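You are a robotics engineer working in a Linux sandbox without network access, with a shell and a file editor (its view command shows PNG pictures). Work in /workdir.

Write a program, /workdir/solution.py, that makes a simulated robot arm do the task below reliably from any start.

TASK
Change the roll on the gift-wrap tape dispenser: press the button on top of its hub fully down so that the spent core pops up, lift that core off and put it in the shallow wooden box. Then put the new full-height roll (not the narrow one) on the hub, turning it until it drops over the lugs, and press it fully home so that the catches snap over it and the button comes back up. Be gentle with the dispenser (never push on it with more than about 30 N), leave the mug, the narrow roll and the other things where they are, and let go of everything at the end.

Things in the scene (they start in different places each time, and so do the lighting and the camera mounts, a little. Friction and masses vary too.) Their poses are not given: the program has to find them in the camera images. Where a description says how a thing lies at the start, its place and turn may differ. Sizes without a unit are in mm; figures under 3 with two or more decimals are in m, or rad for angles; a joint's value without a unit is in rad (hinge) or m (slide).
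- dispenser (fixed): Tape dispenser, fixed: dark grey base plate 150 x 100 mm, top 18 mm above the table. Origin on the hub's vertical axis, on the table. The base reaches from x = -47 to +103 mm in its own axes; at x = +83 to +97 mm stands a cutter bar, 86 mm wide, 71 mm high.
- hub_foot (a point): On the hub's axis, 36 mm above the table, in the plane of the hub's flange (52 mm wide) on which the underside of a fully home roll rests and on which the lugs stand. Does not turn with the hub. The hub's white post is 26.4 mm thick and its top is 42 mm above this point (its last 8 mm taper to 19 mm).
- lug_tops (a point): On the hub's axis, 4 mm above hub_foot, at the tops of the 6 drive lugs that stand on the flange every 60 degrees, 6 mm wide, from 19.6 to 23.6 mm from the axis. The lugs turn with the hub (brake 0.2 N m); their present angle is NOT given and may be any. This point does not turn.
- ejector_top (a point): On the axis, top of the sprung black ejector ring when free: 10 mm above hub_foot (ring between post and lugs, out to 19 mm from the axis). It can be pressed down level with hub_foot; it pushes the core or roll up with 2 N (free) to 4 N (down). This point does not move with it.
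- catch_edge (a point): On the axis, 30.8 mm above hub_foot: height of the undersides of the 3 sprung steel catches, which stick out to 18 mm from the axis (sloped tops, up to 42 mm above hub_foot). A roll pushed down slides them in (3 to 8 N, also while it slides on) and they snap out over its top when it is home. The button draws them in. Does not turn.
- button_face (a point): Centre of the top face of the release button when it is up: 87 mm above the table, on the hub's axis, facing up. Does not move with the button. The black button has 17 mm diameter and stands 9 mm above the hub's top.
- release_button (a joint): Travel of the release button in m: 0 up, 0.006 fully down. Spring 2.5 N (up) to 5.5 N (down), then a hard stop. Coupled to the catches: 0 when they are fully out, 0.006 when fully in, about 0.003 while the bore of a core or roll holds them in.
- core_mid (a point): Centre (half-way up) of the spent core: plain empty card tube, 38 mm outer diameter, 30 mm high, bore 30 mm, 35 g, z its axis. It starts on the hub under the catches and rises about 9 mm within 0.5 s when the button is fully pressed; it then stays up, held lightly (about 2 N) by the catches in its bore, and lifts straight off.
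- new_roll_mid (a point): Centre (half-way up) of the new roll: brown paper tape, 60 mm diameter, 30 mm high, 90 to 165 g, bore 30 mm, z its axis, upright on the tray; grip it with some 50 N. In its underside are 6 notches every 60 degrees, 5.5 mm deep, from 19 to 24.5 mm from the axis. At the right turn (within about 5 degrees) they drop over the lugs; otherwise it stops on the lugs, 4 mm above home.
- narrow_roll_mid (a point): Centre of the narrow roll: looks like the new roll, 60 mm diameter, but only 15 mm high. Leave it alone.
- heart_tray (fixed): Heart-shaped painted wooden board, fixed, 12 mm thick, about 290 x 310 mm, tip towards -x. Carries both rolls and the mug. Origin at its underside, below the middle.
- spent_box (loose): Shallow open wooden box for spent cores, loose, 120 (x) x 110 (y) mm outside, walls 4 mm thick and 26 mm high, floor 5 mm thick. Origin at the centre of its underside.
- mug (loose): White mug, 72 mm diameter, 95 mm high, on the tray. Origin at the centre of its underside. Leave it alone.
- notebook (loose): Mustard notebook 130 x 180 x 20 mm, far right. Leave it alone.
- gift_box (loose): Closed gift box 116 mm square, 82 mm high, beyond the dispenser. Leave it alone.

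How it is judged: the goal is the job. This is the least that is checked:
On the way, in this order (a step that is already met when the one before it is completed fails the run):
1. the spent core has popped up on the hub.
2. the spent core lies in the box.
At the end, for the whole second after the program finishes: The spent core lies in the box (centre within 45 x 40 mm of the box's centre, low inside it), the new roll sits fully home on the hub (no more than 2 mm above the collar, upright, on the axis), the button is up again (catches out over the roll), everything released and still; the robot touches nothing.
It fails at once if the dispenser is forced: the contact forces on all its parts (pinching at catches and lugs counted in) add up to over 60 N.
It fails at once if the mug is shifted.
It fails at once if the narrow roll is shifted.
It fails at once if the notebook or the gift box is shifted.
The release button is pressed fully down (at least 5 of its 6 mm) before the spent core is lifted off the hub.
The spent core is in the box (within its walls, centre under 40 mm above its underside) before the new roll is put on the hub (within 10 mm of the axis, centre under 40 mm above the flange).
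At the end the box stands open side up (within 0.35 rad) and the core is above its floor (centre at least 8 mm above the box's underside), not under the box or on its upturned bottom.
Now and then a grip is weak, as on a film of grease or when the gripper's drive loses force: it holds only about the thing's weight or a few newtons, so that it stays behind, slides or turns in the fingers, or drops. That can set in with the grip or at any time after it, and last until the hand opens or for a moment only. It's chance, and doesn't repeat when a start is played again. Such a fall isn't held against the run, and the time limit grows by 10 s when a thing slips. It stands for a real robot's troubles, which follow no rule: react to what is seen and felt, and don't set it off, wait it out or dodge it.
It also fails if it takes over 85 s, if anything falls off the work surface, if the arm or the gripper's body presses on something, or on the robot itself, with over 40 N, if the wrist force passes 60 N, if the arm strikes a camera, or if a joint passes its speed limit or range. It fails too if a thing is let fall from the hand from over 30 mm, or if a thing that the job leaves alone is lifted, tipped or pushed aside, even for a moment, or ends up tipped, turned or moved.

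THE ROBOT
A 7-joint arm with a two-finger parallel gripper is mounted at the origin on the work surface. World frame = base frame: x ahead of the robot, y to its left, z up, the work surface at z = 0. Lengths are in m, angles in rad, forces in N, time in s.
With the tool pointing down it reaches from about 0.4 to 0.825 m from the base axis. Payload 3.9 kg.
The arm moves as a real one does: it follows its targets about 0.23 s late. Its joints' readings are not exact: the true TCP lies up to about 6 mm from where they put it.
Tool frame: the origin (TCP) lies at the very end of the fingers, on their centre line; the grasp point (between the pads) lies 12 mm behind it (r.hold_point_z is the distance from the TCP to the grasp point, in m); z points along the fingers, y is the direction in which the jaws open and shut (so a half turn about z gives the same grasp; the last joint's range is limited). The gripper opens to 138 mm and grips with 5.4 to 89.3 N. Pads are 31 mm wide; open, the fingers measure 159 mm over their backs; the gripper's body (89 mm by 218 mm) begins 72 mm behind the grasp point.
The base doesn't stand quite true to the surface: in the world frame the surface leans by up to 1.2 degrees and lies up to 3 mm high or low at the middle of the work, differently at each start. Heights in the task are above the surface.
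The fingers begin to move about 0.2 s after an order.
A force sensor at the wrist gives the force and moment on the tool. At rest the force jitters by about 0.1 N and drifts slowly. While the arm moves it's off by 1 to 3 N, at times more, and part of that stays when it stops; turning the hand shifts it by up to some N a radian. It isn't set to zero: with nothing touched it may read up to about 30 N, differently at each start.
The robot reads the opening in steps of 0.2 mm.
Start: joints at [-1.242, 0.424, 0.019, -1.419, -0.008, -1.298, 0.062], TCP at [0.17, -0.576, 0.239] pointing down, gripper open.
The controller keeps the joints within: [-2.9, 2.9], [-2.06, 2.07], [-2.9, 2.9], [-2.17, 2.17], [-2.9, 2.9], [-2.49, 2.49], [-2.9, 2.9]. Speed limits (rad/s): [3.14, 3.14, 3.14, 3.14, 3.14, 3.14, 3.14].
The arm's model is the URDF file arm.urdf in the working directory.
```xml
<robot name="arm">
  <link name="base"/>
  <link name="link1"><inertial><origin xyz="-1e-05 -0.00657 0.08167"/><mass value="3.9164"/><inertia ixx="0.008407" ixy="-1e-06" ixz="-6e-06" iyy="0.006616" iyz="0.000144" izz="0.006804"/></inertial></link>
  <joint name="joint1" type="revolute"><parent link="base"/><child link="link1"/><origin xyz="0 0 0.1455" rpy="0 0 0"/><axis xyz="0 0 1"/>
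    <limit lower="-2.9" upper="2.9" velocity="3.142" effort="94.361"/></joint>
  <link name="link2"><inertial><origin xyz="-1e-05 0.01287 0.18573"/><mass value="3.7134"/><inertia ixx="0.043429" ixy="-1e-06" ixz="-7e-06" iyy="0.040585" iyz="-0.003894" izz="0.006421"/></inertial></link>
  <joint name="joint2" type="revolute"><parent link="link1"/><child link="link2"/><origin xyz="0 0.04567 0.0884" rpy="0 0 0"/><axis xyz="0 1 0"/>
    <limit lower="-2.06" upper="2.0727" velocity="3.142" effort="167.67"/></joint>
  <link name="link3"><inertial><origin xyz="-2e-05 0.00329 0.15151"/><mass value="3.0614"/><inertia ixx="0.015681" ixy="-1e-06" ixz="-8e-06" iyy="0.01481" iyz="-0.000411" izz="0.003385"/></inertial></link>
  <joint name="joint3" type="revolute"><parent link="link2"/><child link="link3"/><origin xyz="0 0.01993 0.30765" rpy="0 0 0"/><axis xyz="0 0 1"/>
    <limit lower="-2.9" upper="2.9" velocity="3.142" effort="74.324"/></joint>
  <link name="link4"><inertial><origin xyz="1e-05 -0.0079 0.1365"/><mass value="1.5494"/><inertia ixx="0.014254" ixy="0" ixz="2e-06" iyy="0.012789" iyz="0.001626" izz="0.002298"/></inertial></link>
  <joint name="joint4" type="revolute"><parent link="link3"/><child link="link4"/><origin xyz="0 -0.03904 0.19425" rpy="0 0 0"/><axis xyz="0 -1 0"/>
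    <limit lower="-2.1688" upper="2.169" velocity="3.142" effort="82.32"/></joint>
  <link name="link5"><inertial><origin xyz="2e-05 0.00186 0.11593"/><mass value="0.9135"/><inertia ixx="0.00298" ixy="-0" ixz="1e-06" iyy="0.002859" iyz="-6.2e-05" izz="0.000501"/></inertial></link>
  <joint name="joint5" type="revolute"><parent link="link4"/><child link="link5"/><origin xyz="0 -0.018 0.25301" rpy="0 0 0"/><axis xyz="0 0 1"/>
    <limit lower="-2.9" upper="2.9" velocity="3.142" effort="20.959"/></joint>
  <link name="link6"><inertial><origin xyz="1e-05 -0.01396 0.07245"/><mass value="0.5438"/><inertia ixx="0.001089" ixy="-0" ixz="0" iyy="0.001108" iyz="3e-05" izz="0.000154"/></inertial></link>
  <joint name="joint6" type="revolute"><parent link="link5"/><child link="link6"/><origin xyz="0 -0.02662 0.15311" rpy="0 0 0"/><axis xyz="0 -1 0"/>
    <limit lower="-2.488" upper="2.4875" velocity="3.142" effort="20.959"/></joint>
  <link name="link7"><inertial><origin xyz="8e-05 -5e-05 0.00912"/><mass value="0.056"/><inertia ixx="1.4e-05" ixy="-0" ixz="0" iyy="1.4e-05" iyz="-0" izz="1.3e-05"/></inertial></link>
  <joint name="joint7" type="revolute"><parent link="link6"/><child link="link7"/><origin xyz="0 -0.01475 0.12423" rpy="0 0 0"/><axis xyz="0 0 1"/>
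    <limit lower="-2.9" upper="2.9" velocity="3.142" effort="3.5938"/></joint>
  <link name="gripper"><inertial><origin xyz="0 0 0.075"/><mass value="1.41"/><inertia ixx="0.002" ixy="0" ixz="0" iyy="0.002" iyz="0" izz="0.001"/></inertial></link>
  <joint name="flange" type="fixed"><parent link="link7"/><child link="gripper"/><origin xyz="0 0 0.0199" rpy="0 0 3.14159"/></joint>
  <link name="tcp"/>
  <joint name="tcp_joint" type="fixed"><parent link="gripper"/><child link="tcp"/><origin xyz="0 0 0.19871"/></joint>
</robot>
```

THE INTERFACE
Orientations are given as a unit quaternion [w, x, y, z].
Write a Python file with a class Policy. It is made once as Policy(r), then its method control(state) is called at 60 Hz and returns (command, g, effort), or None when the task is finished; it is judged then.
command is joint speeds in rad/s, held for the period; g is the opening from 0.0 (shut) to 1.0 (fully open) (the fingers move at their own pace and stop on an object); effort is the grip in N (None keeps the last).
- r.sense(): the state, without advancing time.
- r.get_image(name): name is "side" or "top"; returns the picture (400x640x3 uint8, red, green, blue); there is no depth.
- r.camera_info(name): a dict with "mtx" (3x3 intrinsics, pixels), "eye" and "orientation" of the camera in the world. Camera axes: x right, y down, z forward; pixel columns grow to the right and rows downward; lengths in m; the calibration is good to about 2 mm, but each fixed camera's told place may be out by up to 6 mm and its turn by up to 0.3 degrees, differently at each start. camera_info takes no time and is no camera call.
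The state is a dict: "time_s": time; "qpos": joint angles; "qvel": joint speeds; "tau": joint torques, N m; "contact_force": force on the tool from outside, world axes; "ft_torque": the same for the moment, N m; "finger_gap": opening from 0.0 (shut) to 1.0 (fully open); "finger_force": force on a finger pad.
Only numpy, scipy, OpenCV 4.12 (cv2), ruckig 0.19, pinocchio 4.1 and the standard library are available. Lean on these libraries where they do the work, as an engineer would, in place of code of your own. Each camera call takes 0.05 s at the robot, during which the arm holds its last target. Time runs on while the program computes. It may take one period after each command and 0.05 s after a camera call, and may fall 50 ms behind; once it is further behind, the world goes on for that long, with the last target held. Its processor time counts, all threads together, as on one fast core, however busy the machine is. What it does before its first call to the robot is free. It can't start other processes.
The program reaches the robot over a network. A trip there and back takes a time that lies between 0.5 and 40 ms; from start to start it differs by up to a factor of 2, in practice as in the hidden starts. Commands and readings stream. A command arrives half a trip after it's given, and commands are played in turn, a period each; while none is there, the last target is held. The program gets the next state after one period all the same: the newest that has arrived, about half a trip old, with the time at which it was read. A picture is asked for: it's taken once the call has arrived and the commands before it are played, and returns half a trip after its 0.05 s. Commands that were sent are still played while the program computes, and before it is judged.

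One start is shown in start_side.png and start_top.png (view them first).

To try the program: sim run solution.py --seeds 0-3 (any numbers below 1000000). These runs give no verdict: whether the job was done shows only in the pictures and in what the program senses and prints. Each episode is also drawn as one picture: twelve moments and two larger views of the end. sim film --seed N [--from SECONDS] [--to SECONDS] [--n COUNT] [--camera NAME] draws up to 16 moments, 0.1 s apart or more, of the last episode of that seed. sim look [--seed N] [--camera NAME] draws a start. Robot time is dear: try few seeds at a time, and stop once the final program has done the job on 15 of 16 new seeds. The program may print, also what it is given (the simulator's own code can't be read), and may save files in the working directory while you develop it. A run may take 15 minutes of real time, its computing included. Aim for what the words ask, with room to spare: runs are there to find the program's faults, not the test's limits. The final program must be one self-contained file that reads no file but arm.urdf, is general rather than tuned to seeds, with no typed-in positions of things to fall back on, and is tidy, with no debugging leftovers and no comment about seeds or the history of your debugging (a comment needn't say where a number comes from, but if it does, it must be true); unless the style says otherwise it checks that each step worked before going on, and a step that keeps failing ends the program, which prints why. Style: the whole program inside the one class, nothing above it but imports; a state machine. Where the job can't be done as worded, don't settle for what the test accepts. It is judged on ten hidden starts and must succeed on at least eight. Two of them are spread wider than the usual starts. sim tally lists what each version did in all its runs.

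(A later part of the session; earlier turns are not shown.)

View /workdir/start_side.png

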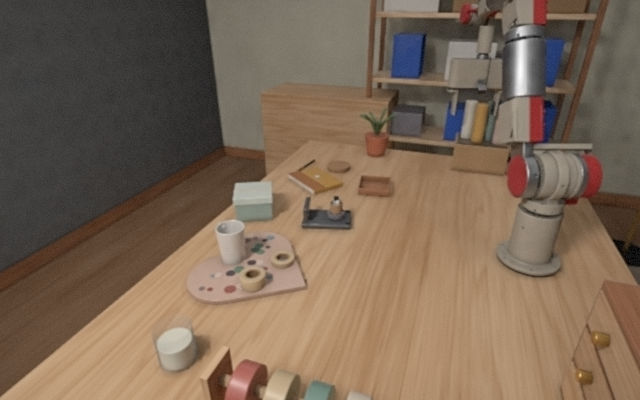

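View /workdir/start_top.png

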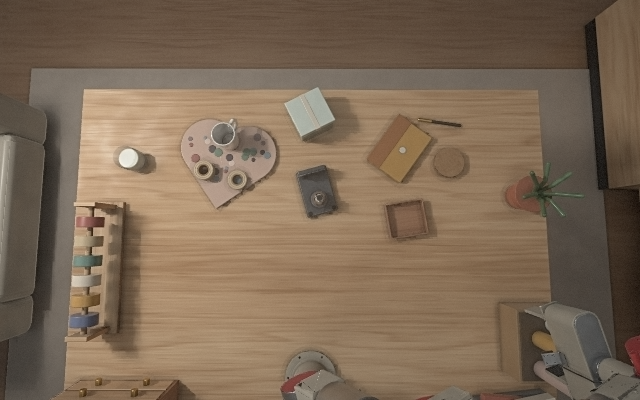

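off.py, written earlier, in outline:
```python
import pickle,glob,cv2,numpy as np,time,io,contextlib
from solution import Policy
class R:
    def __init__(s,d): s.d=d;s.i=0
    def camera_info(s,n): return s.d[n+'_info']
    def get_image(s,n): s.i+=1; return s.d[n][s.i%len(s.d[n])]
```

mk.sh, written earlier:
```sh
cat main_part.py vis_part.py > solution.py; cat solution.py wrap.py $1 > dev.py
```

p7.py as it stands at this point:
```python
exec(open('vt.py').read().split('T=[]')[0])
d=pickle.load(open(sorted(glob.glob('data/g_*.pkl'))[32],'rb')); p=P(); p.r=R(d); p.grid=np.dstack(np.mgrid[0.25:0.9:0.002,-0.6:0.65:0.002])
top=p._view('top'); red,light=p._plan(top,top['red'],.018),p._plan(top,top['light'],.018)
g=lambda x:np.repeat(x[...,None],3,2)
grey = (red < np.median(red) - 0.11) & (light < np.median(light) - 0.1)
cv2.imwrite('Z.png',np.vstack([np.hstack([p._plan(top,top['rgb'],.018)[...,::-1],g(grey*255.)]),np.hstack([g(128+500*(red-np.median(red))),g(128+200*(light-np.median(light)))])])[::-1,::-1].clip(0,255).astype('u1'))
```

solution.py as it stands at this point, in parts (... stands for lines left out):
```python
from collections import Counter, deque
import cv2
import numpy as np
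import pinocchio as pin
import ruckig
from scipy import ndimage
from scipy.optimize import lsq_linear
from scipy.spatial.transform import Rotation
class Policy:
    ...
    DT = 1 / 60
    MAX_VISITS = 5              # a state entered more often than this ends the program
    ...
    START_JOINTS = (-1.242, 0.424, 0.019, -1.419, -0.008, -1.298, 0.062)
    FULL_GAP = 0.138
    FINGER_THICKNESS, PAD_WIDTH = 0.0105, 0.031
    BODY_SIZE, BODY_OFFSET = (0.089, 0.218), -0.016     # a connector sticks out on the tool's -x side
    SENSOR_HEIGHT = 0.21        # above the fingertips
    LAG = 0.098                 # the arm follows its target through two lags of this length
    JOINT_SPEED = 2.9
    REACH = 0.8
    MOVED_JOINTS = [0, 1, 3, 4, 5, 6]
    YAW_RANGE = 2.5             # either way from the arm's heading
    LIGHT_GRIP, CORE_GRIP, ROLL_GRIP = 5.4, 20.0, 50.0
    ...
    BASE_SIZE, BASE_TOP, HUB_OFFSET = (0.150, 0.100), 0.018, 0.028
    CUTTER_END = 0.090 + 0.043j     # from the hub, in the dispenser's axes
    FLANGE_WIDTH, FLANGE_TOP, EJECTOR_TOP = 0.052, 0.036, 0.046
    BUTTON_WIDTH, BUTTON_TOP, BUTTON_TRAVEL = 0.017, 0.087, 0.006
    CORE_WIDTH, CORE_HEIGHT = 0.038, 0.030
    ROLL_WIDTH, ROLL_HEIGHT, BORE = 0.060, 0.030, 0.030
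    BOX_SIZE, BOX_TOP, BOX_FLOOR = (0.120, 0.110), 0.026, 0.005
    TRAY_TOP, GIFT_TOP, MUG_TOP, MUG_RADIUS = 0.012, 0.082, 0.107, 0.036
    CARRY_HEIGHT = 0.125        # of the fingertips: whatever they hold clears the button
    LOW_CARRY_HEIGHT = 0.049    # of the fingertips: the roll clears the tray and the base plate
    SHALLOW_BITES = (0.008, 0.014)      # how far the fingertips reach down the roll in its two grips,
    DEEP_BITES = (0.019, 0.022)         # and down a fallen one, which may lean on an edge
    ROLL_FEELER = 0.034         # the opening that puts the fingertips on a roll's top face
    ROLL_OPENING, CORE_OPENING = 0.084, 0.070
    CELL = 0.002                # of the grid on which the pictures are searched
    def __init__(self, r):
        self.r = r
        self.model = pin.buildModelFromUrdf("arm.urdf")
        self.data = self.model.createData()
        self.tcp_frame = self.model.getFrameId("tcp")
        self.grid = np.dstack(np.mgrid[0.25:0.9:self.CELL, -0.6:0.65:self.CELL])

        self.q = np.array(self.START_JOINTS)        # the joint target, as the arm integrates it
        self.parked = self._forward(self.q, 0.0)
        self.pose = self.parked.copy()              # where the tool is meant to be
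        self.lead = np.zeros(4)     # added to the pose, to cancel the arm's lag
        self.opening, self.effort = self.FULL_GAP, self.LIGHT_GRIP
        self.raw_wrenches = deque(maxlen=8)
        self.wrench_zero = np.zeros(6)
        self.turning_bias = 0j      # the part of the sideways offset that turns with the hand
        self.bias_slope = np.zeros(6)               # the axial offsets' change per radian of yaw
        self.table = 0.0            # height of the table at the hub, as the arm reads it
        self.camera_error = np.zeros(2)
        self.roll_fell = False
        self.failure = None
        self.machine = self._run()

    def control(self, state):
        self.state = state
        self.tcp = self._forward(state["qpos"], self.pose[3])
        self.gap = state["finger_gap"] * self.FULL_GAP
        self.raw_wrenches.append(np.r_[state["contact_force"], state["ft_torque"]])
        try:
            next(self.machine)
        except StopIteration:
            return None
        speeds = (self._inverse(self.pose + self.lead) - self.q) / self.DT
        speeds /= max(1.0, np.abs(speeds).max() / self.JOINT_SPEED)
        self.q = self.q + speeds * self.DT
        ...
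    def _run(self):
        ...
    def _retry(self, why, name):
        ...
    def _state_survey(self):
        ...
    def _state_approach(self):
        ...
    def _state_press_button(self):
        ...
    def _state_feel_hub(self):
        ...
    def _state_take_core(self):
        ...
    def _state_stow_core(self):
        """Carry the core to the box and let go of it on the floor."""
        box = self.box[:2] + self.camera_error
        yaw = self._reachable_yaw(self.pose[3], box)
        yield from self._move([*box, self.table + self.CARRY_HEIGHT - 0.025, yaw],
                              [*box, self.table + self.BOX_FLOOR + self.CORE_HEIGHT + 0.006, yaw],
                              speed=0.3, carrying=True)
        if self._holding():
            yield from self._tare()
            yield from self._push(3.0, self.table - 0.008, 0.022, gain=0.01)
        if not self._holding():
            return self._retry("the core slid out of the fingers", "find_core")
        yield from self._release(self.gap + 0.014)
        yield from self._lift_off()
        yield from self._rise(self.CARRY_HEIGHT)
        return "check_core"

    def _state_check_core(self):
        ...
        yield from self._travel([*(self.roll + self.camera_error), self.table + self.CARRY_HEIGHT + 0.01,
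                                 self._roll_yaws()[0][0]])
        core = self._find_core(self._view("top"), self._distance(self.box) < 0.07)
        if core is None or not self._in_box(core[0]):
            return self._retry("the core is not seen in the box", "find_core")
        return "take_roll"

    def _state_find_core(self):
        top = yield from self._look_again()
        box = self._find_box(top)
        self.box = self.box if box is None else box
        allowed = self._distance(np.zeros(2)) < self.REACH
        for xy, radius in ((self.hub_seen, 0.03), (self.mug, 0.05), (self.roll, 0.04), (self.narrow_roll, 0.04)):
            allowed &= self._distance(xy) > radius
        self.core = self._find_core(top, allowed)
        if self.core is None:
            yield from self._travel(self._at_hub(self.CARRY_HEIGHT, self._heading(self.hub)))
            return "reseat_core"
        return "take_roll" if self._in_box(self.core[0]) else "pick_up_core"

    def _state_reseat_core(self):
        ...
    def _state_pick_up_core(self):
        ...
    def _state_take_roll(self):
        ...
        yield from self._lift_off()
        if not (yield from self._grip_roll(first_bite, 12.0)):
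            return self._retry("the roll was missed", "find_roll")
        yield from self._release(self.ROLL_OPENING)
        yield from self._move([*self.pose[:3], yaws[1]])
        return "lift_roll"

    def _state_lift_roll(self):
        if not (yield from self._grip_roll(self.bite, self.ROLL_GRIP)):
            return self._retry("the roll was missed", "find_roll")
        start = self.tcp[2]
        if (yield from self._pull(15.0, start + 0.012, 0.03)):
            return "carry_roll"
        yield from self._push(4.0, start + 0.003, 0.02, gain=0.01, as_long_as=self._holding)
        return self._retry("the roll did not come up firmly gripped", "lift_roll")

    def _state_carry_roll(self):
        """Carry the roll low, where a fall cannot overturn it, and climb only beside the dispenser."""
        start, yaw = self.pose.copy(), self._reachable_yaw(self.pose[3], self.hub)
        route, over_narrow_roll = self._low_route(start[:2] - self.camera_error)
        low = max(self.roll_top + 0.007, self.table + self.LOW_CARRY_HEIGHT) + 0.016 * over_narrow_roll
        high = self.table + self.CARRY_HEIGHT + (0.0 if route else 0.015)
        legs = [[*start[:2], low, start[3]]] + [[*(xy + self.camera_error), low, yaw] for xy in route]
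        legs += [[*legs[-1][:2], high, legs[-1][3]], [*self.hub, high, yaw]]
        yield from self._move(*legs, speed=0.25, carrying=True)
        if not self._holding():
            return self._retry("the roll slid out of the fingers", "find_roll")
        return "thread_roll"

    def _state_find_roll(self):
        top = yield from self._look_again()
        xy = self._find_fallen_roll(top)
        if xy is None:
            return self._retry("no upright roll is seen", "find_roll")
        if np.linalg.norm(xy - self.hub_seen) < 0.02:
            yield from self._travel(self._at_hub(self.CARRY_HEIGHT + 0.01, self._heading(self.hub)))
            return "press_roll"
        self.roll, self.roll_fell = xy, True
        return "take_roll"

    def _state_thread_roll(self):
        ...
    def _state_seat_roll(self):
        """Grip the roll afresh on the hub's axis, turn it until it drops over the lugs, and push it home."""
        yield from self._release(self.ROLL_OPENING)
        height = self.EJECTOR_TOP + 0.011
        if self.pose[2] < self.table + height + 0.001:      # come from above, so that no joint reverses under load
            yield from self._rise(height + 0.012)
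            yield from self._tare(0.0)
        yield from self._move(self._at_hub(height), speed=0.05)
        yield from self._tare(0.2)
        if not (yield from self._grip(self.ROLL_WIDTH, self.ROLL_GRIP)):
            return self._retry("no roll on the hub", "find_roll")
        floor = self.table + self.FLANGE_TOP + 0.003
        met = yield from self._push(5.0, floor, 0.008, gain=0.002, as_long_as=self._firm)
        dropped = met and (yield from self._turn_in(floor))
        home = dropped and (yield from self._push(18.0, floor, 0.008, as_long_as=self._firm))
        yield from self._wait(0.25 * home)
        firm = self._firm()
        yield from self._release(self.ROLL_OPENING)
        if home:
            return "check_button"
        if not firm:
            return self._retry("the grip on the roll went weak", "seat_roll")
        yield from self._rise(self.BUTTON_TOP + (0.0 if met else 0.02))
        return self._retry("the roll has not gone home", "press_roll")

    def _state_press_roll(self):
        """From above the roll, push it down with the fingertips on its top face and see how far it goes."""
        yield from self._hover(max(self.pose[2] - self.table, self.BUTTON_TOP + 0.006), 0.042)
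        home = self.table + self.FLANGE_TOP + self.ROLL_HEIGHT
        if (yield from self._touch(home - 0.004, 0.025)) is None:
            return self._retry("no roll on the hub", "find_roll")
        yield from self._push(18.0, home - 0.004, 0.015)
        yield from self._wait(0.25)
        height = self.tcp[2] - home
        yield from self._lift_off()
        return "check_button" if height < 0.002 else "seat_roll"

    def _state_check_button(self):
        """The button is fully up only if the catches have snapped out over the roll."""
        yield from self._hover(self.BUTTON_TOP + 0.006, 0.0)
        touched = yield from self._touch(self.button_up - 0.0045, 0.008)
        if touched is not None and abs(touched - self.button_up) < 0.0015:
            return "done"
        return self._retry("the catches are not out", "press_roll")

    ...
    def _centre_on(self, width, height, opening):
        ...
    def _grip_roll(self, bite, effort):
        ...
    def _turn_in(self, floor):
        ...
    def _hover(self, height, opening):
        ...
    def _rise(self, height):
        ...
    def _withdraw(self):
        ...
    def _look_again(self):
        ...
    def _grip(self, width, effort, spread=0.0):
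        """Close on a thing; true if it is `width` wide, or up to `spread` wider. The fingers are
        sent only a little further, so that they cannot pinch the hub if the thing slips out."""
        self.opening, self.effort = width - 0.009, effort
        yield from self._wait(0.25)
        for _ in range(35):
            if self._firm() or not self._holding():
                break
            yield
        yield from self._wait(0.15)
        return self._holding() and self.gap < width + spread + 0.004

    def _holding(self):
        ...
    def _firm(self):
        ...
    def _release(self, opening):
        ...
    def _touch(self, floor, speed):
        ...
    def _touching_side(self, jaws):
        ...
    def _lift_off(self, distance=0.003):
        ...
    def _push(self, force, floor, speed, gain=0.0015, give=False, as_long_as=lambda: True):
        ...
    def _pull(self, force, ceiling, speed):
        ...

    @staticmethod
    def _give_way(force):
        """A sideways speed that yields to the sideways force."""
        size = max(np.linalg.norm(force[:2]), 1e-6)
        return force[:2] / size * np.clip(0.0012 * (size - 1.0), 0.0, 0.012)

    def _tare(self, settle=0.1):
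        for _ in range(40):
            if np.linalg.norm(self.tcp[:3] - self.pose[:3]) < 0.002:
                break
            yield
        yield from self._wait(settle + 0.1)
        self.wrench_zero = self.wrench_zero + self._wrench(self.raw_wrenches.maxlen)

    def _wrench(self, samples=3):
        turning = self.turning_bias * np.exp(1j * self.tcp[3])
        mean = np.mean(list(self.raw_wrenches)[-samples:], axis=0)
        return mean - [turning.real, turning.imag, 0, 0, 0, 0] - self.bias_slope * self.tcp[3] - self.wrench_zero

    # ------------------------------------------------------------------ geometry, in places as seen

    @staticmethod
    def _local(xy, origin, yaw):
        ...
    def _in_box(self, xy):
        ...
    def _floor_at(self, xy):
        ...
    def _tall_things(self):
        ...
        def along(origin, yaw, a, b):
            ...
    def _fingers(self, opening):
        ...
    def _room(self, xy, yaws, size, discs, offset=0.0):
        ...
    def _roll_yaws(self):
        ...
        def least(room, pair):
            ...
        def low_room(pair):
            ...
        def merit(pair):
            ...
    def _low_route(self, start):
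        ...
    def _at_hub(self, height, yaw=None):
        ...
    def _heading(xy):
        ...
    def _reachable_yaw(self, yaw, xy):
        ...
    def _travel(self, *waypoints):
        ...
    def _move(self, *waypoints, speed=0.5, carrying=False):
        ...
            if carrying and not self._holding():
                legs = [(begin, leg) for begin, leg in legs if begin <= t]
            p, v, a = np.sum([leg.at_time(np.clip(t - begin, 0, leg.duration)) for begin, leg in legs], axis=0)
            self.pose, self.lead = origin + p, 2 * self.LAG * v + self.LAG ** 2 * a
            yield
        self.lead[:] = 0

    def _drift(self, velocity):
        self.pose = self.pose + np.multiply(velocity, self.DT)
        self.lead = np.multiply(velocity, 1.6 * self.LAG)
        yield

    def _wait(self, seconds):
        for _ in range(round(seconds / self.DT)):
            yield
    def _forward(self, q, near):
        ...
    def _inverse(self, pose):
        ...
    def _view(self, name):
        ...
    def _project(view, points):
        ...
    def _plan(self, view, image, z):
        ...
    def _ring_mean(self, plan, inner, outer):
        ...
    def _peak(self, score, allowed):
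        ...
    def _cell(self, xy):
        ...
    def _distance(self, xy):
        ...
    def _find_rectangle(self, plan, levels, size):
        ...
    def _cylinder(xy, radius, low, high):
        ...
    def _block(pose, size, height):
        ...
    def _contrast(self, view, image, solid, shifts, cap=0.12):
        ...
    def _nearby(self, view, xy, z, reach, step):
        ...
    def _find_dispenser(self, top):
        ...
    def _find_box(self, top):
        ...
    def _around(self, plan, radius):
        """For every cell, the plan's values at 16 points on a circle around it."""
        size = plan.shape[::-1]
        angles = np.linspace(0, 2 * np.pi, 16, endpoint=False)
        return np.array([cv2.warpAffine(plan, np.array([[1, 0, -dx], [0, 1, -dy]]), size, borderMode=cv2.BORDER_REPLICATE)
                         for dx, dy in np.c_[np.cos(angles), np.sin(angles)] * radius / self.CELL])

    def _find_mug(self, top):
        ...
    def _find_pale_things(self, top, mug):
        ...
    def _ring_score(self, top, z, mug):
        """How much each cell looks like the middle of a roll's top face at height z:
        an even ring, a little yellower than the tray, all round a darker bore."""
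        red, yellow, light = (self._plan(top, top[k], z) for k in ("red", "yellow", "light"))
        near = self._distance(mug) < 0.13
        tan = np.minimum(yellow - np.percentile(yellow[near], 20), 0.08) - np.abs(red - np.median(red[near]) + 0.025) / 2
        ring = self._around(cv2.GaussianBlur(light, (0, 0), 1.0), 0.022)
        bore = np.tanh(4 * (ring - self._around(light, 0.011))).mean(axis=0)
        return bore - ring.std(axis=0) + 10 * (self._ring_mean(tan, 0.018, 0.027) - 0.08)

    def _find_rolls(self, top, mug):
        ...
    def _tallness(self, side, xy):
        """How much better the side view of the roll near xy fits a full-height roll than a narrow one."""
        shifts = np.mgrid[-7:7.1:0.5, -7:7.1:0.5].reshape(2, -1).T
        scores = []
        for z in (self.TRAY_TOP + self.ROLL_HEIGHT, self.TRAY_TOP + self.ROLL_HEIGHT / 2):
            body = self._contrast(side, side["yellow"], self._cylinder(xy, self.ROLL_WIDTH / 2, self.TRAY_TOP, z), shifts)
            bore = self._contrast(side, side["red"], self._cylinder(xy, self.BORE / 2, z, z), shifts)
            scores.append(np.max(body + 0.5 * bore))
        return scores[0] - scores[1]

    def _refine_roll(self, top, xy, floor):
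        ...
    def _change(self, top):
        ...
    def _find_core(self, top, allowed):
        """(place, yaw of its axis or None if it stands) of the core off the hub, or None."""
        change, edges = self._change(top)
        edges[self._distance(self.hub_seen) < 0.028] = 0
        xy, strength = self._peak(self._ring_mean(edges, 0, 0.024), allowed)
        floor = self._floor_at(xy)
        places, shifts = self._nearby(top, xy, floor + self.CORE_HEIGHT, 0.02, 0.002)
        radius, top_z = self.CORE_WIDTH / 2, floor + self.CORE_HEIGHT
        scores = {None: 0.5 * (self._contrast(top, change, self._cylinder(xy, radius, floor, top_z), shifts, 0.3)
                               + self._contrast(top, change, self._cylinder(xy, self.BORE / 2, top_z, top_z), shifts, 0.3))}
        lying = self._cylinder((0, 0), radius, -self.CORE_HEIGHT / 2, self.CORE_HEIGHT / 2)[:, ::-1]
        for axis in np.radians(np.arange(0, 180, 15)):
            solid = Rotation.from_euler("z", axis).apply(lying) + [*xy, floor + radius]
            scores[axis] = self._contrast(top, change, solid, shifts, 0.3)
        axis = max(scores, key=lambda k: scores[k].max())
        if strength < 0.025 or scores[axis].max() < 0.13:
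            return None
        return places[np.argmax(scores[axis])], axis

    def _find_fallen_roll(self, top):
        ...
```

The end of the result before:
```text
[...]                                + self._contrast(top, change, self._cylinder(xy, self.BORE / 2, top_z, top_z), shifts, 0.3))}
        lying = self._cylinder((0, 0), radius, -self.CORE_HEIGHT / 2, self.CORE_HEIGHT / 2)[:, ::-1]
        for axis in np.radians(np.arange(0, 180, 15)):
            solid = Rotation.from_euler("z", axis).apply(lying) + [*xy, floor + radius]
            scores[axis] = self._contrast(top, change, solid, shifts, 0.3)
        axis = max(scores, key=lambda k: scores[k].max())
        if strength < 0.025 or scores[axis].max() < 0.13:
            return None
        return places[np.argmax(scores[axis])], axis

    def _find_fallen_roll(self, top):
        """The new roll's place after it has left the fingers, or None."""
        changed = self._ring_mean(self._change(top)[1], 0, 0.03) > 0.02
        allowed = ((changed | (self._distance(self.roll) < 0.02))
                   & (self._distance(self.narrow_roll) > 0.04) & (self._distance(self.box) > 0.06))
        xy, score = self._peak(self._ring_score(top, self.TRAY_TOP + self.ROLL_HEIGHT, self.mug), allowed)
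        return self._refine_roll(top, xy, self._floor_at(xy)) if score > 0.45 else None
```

```bash
cd /workdir; python3 - <<'E'
s=open('solution.py').read()
def sub(a,b):
    global s
    assert a in s,a
    s=s.replace(a,b)
sub('''            yield from self._push(3.0, self.table - 0.008, 0.022, gain=0.01)
''','''            for _ in range(2):      # the second push ends at once unless the first was stopped by noise
                yield from self._push(3.0, self.table - 0.008, 0.022, gain=0.01, as_long_as=self._holding)
                yield from self._wait(0.1)
''')
sub('''than a narrow one."""
''','''than a narrow one;
        this counts for less the more of the roll the mug hides."""
        mug = cv2.convexHull(self._project(side, self._cylinder(self.mug, self.MUG_RADIUS, self.TRAY_TOP, self.MUG_TOP)))
        roll = self._cylinder(xy, self.ROLL_WIDTH / 2, self.TRAY_TOP, self.TRAY_TOP + self.ROLL_HEIGHT)
        behind = np.linalg.norm(xy - side["eye"][:2]) > np.linalg.norm(self.mug - side["eye"][:2])
        hidden = behind * np.mean([cv2.pointPolygonTest(mug, p, False) > 0 for p in self._project(side, roll).tolist()])
''')
sub("        return scores[0] - scores[1]\n","        return (scores[0] - scores[1]) * (1 - hidden) ** 2\n")
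sub('''        mug = cv2.convexHull(self._project(side, self._cylinder(self.mug, self.MUG_RADIUS, self.TRAY_TOP, self.MUG_TOP)))
''','''        mug = self._cylinder(self.mug, self.MUG_RADIUS, self.TRAY_TOP, self.MUG_TOP)
        mug = cv2.convexHull(self._project(side, mug))
''')
sub('''            body = self._contrast(side, side["yellow"], self._cylinder(xy, self.ROLL_WIDTH / 2, self.TRAY_TOP, z), shifts)
''','''            solid = self._cylinder(xy, self.ROLL_WIDTH / 2, self.TRAY_TOP, z)
            body = self._contrast(side, side["yellow"], solid, shifts)
''')
sub('''        return np.array([cv2.warpAffine(plan, np.array([[1, 0, -dx], [0, 1, -dy]]), size, borderMode=cv2.BORDER_REPLICATE)
                         for dx, dy in np.c_[np.cos(angles), np.sin(angles)] * radius / self.CELL])''','''        moves = [np.array([[1, 0, -dx], [0, 1, -dy]])
                 for dx, dy in np.c_[np.cos(angles), np.sin(angles)] * radius / self.CELL]
        return np.array([cv2.warpAffine(plan, move, size, borderMode=cv2.BORDER_REPLICATE) for move in moves])''')
sub('''        tan = np.minimum(yellow - np.percentile(yellow[near], 20), 0.08) - np.abs(red - np.median(red[near]) + 0.025) / 2
''','''        tan = (np.minimum(yellow - np.percentile(yellow[near], 20), 0.08)
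               - 0.5 * np.abs(red - np.median(red[near]) + 0.025))
''')
sub('''        scores = {None: 0.5 * (self._contrast(top, change, self._cylinder(xy, radius, floor, top_z), shifts, 0.3)
                               + self._contrast(top, change, self._cylinder(xy, self.BORE / 2, top_z, top_z), shifts, 0.3))}
''','''        standing = self._cylinder(xy, radius, floor, top_z), self._cylinder(xy, self.BORE / 2, top_z, top_z)
        scores = {None: np.mean([self._contrast(top, change, solid, shifts, 0.3) for solid in standing], axis=0)}
''')
sub("where a fall cannot overturn it,","where a fall is unlikely to overturn it,")
sub('''    def _state_lift_roll(self):
''','''    def _state_lift_roll(self):
        """Grip the roll firmly and lift it clear; if the grip goes weak meanwhile, put it back."""
''')
sub('''    def _state_find_core(self):
''','''    def _state_find_core(self):
        """Look for a core that has got away; if it is nowhere else, it is still on the hub."""
''')
sub('''    def _state_find_roll(self):
''','''    def _state_find_roll(self):
        """Look for a roll that has got away."""
''')
sub('''    def _tare(self, settle=0.1):
''','''    def _tare(self, settle=0.1):
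        """Let the arm come to rest and take the sensor's reading as zero."""
''')
sub('''    def _wrench(self, samples=3):
''','''    def _wrench(self, samples=3):
        """Force and moment on the tool, less the sensor's offset."""
''')
sub('''    def _drift(self, velocity):
''','''    def _drift(self, velocity):
        """One period of motion at a velocity."""
''')
sub("        yield from self._wait(0.25 * home)\n","        if home:\n            yield from self._wait(0.25)\n")
sub('''            return "done"
''','''            print("The core is in the box and the new roll is latched.")
            return "done"
''')
a=s.index("        self.q = np.array(self.START_JOINTS)"); b=s.index("        self.machine = self._run()")
s=s[:a]+'''        self.q = np.array(self.START_JOINTS)    # the joint target, as the arm integrates it
        self.parked = self._forward(self.q, 0.0)
        self.pose = self.parked.copy()          # where the tool is meant to be
        self.lead = np.zeros(4)                 # added to the pose, to cancel the arm's lag
        self.opening, self.effort = self.FULL_GAP, self.LIGHT_GRIP

        self.raw_wrenches = deque(maxlen=8)
        self.wrench_zero = np.zeros(6)
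        self.turning_bias = 0j                  # the part of the sideways offset that turns with the hand
        self.bias_slope = np.zeros(6)           # the axial offsets' change per radian of yaw

        # Places as the top camera sees them
        self.first_view = self.hub_seen = self.dispenser_yaw = self.box = self.core = None
        self.roll = self.narrow_roll = self.mug = self.other_things = None
        # Places as the arm feels them
        self.hub = self.button_up = self.roll_top = self.bite = None
        self.table = 0.0                        # height of the table at the hub
        self.camera_error = np.zeros(2)         # from a place as seen to the place as felt

        self.roll_fell = False
        self.failure = None
'''+s[b:]
open('solution.py','w').write(s)
E
awk 'length>120{print FILENAME":"FNR}' solution.py; cat > off3.py <<'E'
from off import *
D=[]
for f in sorted(glob.glob('data/g_*.pkl')):
    d=pickle.load(open(f,'rb')); p=survey(d); s=p._view('side'); D.append((p._tallness(s,p.roll),p._tallness(s,p.narrow_roll)))
D=np.array(D); print(np.sort(D[:,0])[:4],np.sort(D[:,1])[-4:],(D[:,0]-D[:,1]).min())
E
python3 off3.py; sim run solution.py --seeds 200-203
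```

```text
[-0.001  0.009  0.009  0.01 ] [-0.016 -0.015 -0.015 -0.015] 0.021534087074542185
seed 200: ran (50.97 s, 0.25 s of it while the program computed)
  peaks (forces smoothed over 0.04 s; joint_speed as a share of its limit): {'wrist_N': 17.53, 'joint_speed': 0.55}
  printed:
    41.8 s: the grip on the roll went weak; next: seat_roll
    The core is in the box and the new roll is latched.
seed 201: ran (48.3 s, 0.25 s of it while the program computed)
  peaks (forces smoothed over 0.04 s; joint_speed as a share of its limit): {'wrist_N': 19.09, 'joint_speed': 0.55}
  printed:
    The core is in the box and the new roll is latched.
seed 202: ran (51.44 s, 0.38 s of it while the program computed)
  peaks (forces smoothed over 0.04 s; joint_speed as a share of its limit): {'wrist_N': 19.99, 'joint_speed': 0.55}
  printed:
    38.9 s: the grip on the roll went weak; next: seat_roll
    The core is in the box and the new roll is latched.
seed 203: ran (49.31 s, 0.33 s of it while the program computed)
  peaks (forces smoothed over 0.04 s; joint_speed as a share of its limit): {'wrist_N': 18.48, 'joint_speed': 0.55}
  printed:
    The core is in the box and the new roll is latched.
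seed 200 drawn, picture: /workdir/pics/film_79_200.png
seed 201 drawn, picture: /workdir/pics/film_79_201.png
seed 202 drawn, picture: /workdir/pics/film_79_202.png
seed 203 drawn, picture: /workdir/pics/film_79_203.png
4 run
```

```bash
cd /workdir; sim run solution.py --seeds 204-207 | grep -v drawn; sim run solution.py --seeds 208-211 | grep -v drawn
```

```text
seed 204: ran (48.12 s, 0.23 s of it while the program computed)
  peaks (forces smoothed over 0.04 s; joint_speed as a share of its limit): {'wrist_N': 17.71, 'joint_speed': 0.55}
  printed:
    The core is in the box and the new roll is latched.
seed 205: ran (47.88 s, 0.37 s of it while the program computed)
  peaks (forces smoothed over 0.04 s; joint_speed as a share of its limit): {'wrist_N': 18.53, 'joint_speed': 0.55}
  printed:
    The core is in the box and the new roll is latched.
seed 206: ran (50.23 s, 0.23 s of it while the program computed)
  peaks (forces smoothed over 0.04 s; joint_speed as a share of its limit): {'wrist_N': 18.63, 'joint_speed': 0.55}
  printed:
    The core is in the box and the new roll is latched.
seed 207: ran (50.05 s, 0.38 s of it while the program computed)
  peaks (forces smoothed over 0.04 s; joint_speed as a share of its limit): {'wrist_N': 19.81, 'joint_speed': 0.55}
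  printed:
    28.9 s: the roll did not come up firmly gripped; next: lift_roll
    38.5 s: the grip on the roll went weak; next: seat_roll
    The core is in the box and the new roll is latched.
4 run
seed 208: ran (46.86 s, 0.24 s of it while the program computed)
  peaks (forces smoothed over 0.04 s; joint_speed as a share of its limit): {'wrist_N': 19.43, 'joint_speed': 0.55}
  printed:
    The core is in the box and the new roll is latched.
seed 209: ran (47.48 s, 0.22 s of it while the program computed)
  peaks (forces smoothed over 0.04 s; joint_speed as a share of its limit): {'wrist_N': 19.04, 'joint_speed': 0.61}
  printed:
    The core is in the box and the new roll is latched.
seed 210: ran (45.1 s, 0.23 s of it while the program computed)
  peaks (forces smoothed over 0.04 s; joint_speed as a share of its limit): {'wrist_N': 19.21, 'joint_speed': 0.55}
  printed:
    The core is in the box and the new roll is latched.
seed 211: ran (47.24 s, 0.26 s of it while the program computed)
  peaks (forces smoothed over 0.04 s; joint_speed as a share of its limit): {'wrist_N': 19.26, 'joint_speed': 0.55}
  printed:
    The core is in the box and the new roll is latched.
4 run
```

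```bash
cd /workdir; sim run solution.py --seeds 212-215 | grep -v drawn; sim tally | tail -8; python3 - <<'E'
import cv2,glob,numpy as np
T=[]
for s in range(200,216):
    im=cv2.imread(glob.glob('pics/film_*_%d.png'%s)[0]); a=im[675+100:675+330,100:500]; b=im[675+160:675+390,730:1030]
    x=np.hstack([a,b]); cv2.putText(x,str(s),(5,15),0,.5,(0,255,255)); T.append(x)
cv2.imwrite('T.png',np.vstack([np.hstack(T[i:i+2]) for i in range(0,16,2)]))
E
```

View /workdir/T.png

```text
seed 212: ran (51.16 s, 0.24 s of it while the program computed)
  peaks (forces smoothed over 0.04 s; joint_speed as a share of its limit): {'wrist_N': 19.03, 'joint_speed': 0.55}
  printed:
    39.3 s: the grip on the roll went weak; next: seat_roll
    The core is in the box and the new roll is latched.
seed 213: ran (47.18 s, 0.32 s of it while the program computed)
  peaks (forces smoothed over 0.04 s; joint_speed as a share of its limit): {'wrist_N': 17.95, 'joint_speed': 0.55}
  printed:
    The core is in the box and the new roll is latched.
seed 214: ran (45.03 s, 0.26 s of it while the program computed)
  peaks (forces smoothed over 0.04 s; joint_speed as a share of its limit): {'wrist_N': 19.17, 'joint_speed': 0.59}
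  printed:
    The core is in the box and the new roll is latched.
seed 215: ran (47.93 s, 0.27 s of it while the program computed)
  peaks (forces smoothed over 0.04 s; joint_speed as a share of its limit): {'wrist_N': 18.07, 'joint_speed': 0.55}
  printed:
    29.5 s: the roll did not come up firmly gripped; next: lift_roll
    30.6 s: the roll did not come up firmly gripped; next: lift_roll
    The core is in the box and the new roll is latched.
4 run
version 7, dev.py: 4 runs, on seeds 7-10; peak wrist force 22 N, highest fall 82 mm, largest shift of a thing to be left alone 4 mm
version 8, dev.py: 4 runs, on seeds 11-14; peak wrist force 20 N, highest fall 0 mm, largest shift of a thing to be left alone 0 mm
version 9, dev.py: 4 runs, on seeds 15-18; peak wrist force 22 N, highest fall 68 mm, largest shift of a thing to be left alone 0 mm
version 10, dev.py: 2 runs, on seeds 18-19; peak wrist force 20 N, highest fall 65 mm, largest shift of a thing to be left alone 0 mm
version 11, dev.py: 1 runs, on seeds 20; peak wrist force 10 N, highest fall 69 mm, largest shift of a thing to be left alone 0 mm
version 12, dev.py: 1 runs, on seeds 21; peak wrist force 11 N, highest fall 0 mm, largest shift of a thing to be left alone 0 mm
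version 13, dev.py: 1 runs, on seeds 21; peak wrist force 20 N, highest fall 0 mm, largest shift of a thing to be left alone 0 mm
version 14, solution.py as it stands: 16 runs, on seeds 200-215; peak wrist force 20 N, highest fall 0 mm, largest shift of a thing to be left alone 0 mm
```

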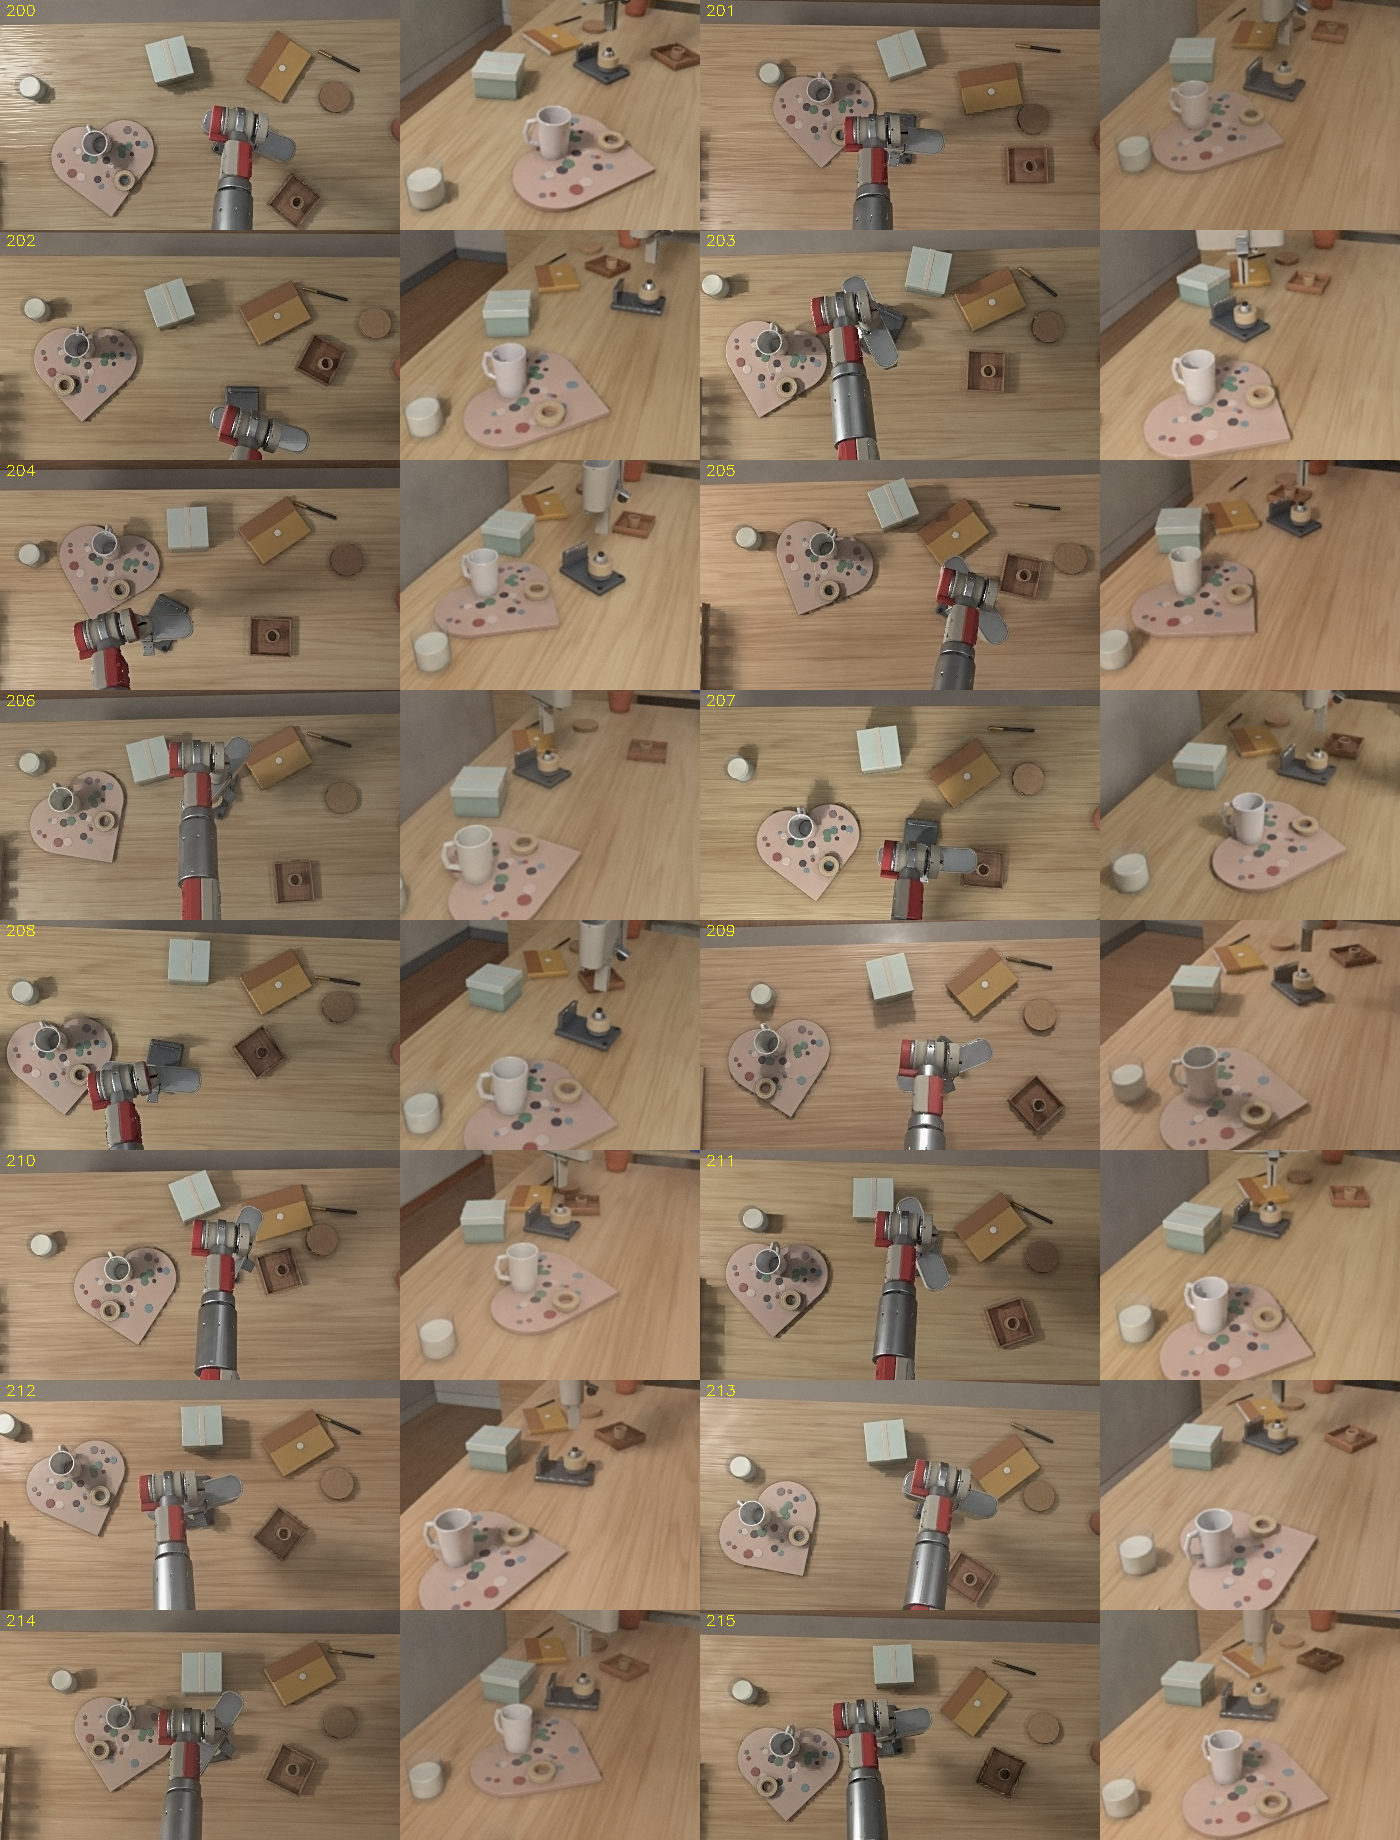

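```bash
cd /workdir; mkdir -p dev; rm -f mk.sh; for f in *.py T.png S.png Z.png P.png P1.png data; do [ "$f" = solution.py ] || mv "$f" dev/; done; rm -rf __pycache__; ls; grep -n "print(\|seed\|open(" solution.py; sim tally | tail -1
```

```text
arm.urdf
dev
pics
solution.py
start_side.png
start_top.png
104:                print(f"Giving up: '{name}' keeps failing ({self.failure}).")
111:        print(f"{self.state['time_s']:.1f} s: {why}; next: {name}")
379:            print("The core is in the box and the new roll is latched.")
version 14, solution.py as it stands: 16 runs, on seeds 200-215; peak wrist force 20 N, highest fall 0 mm, largest shift of a thing to be left alone 0 mm
```

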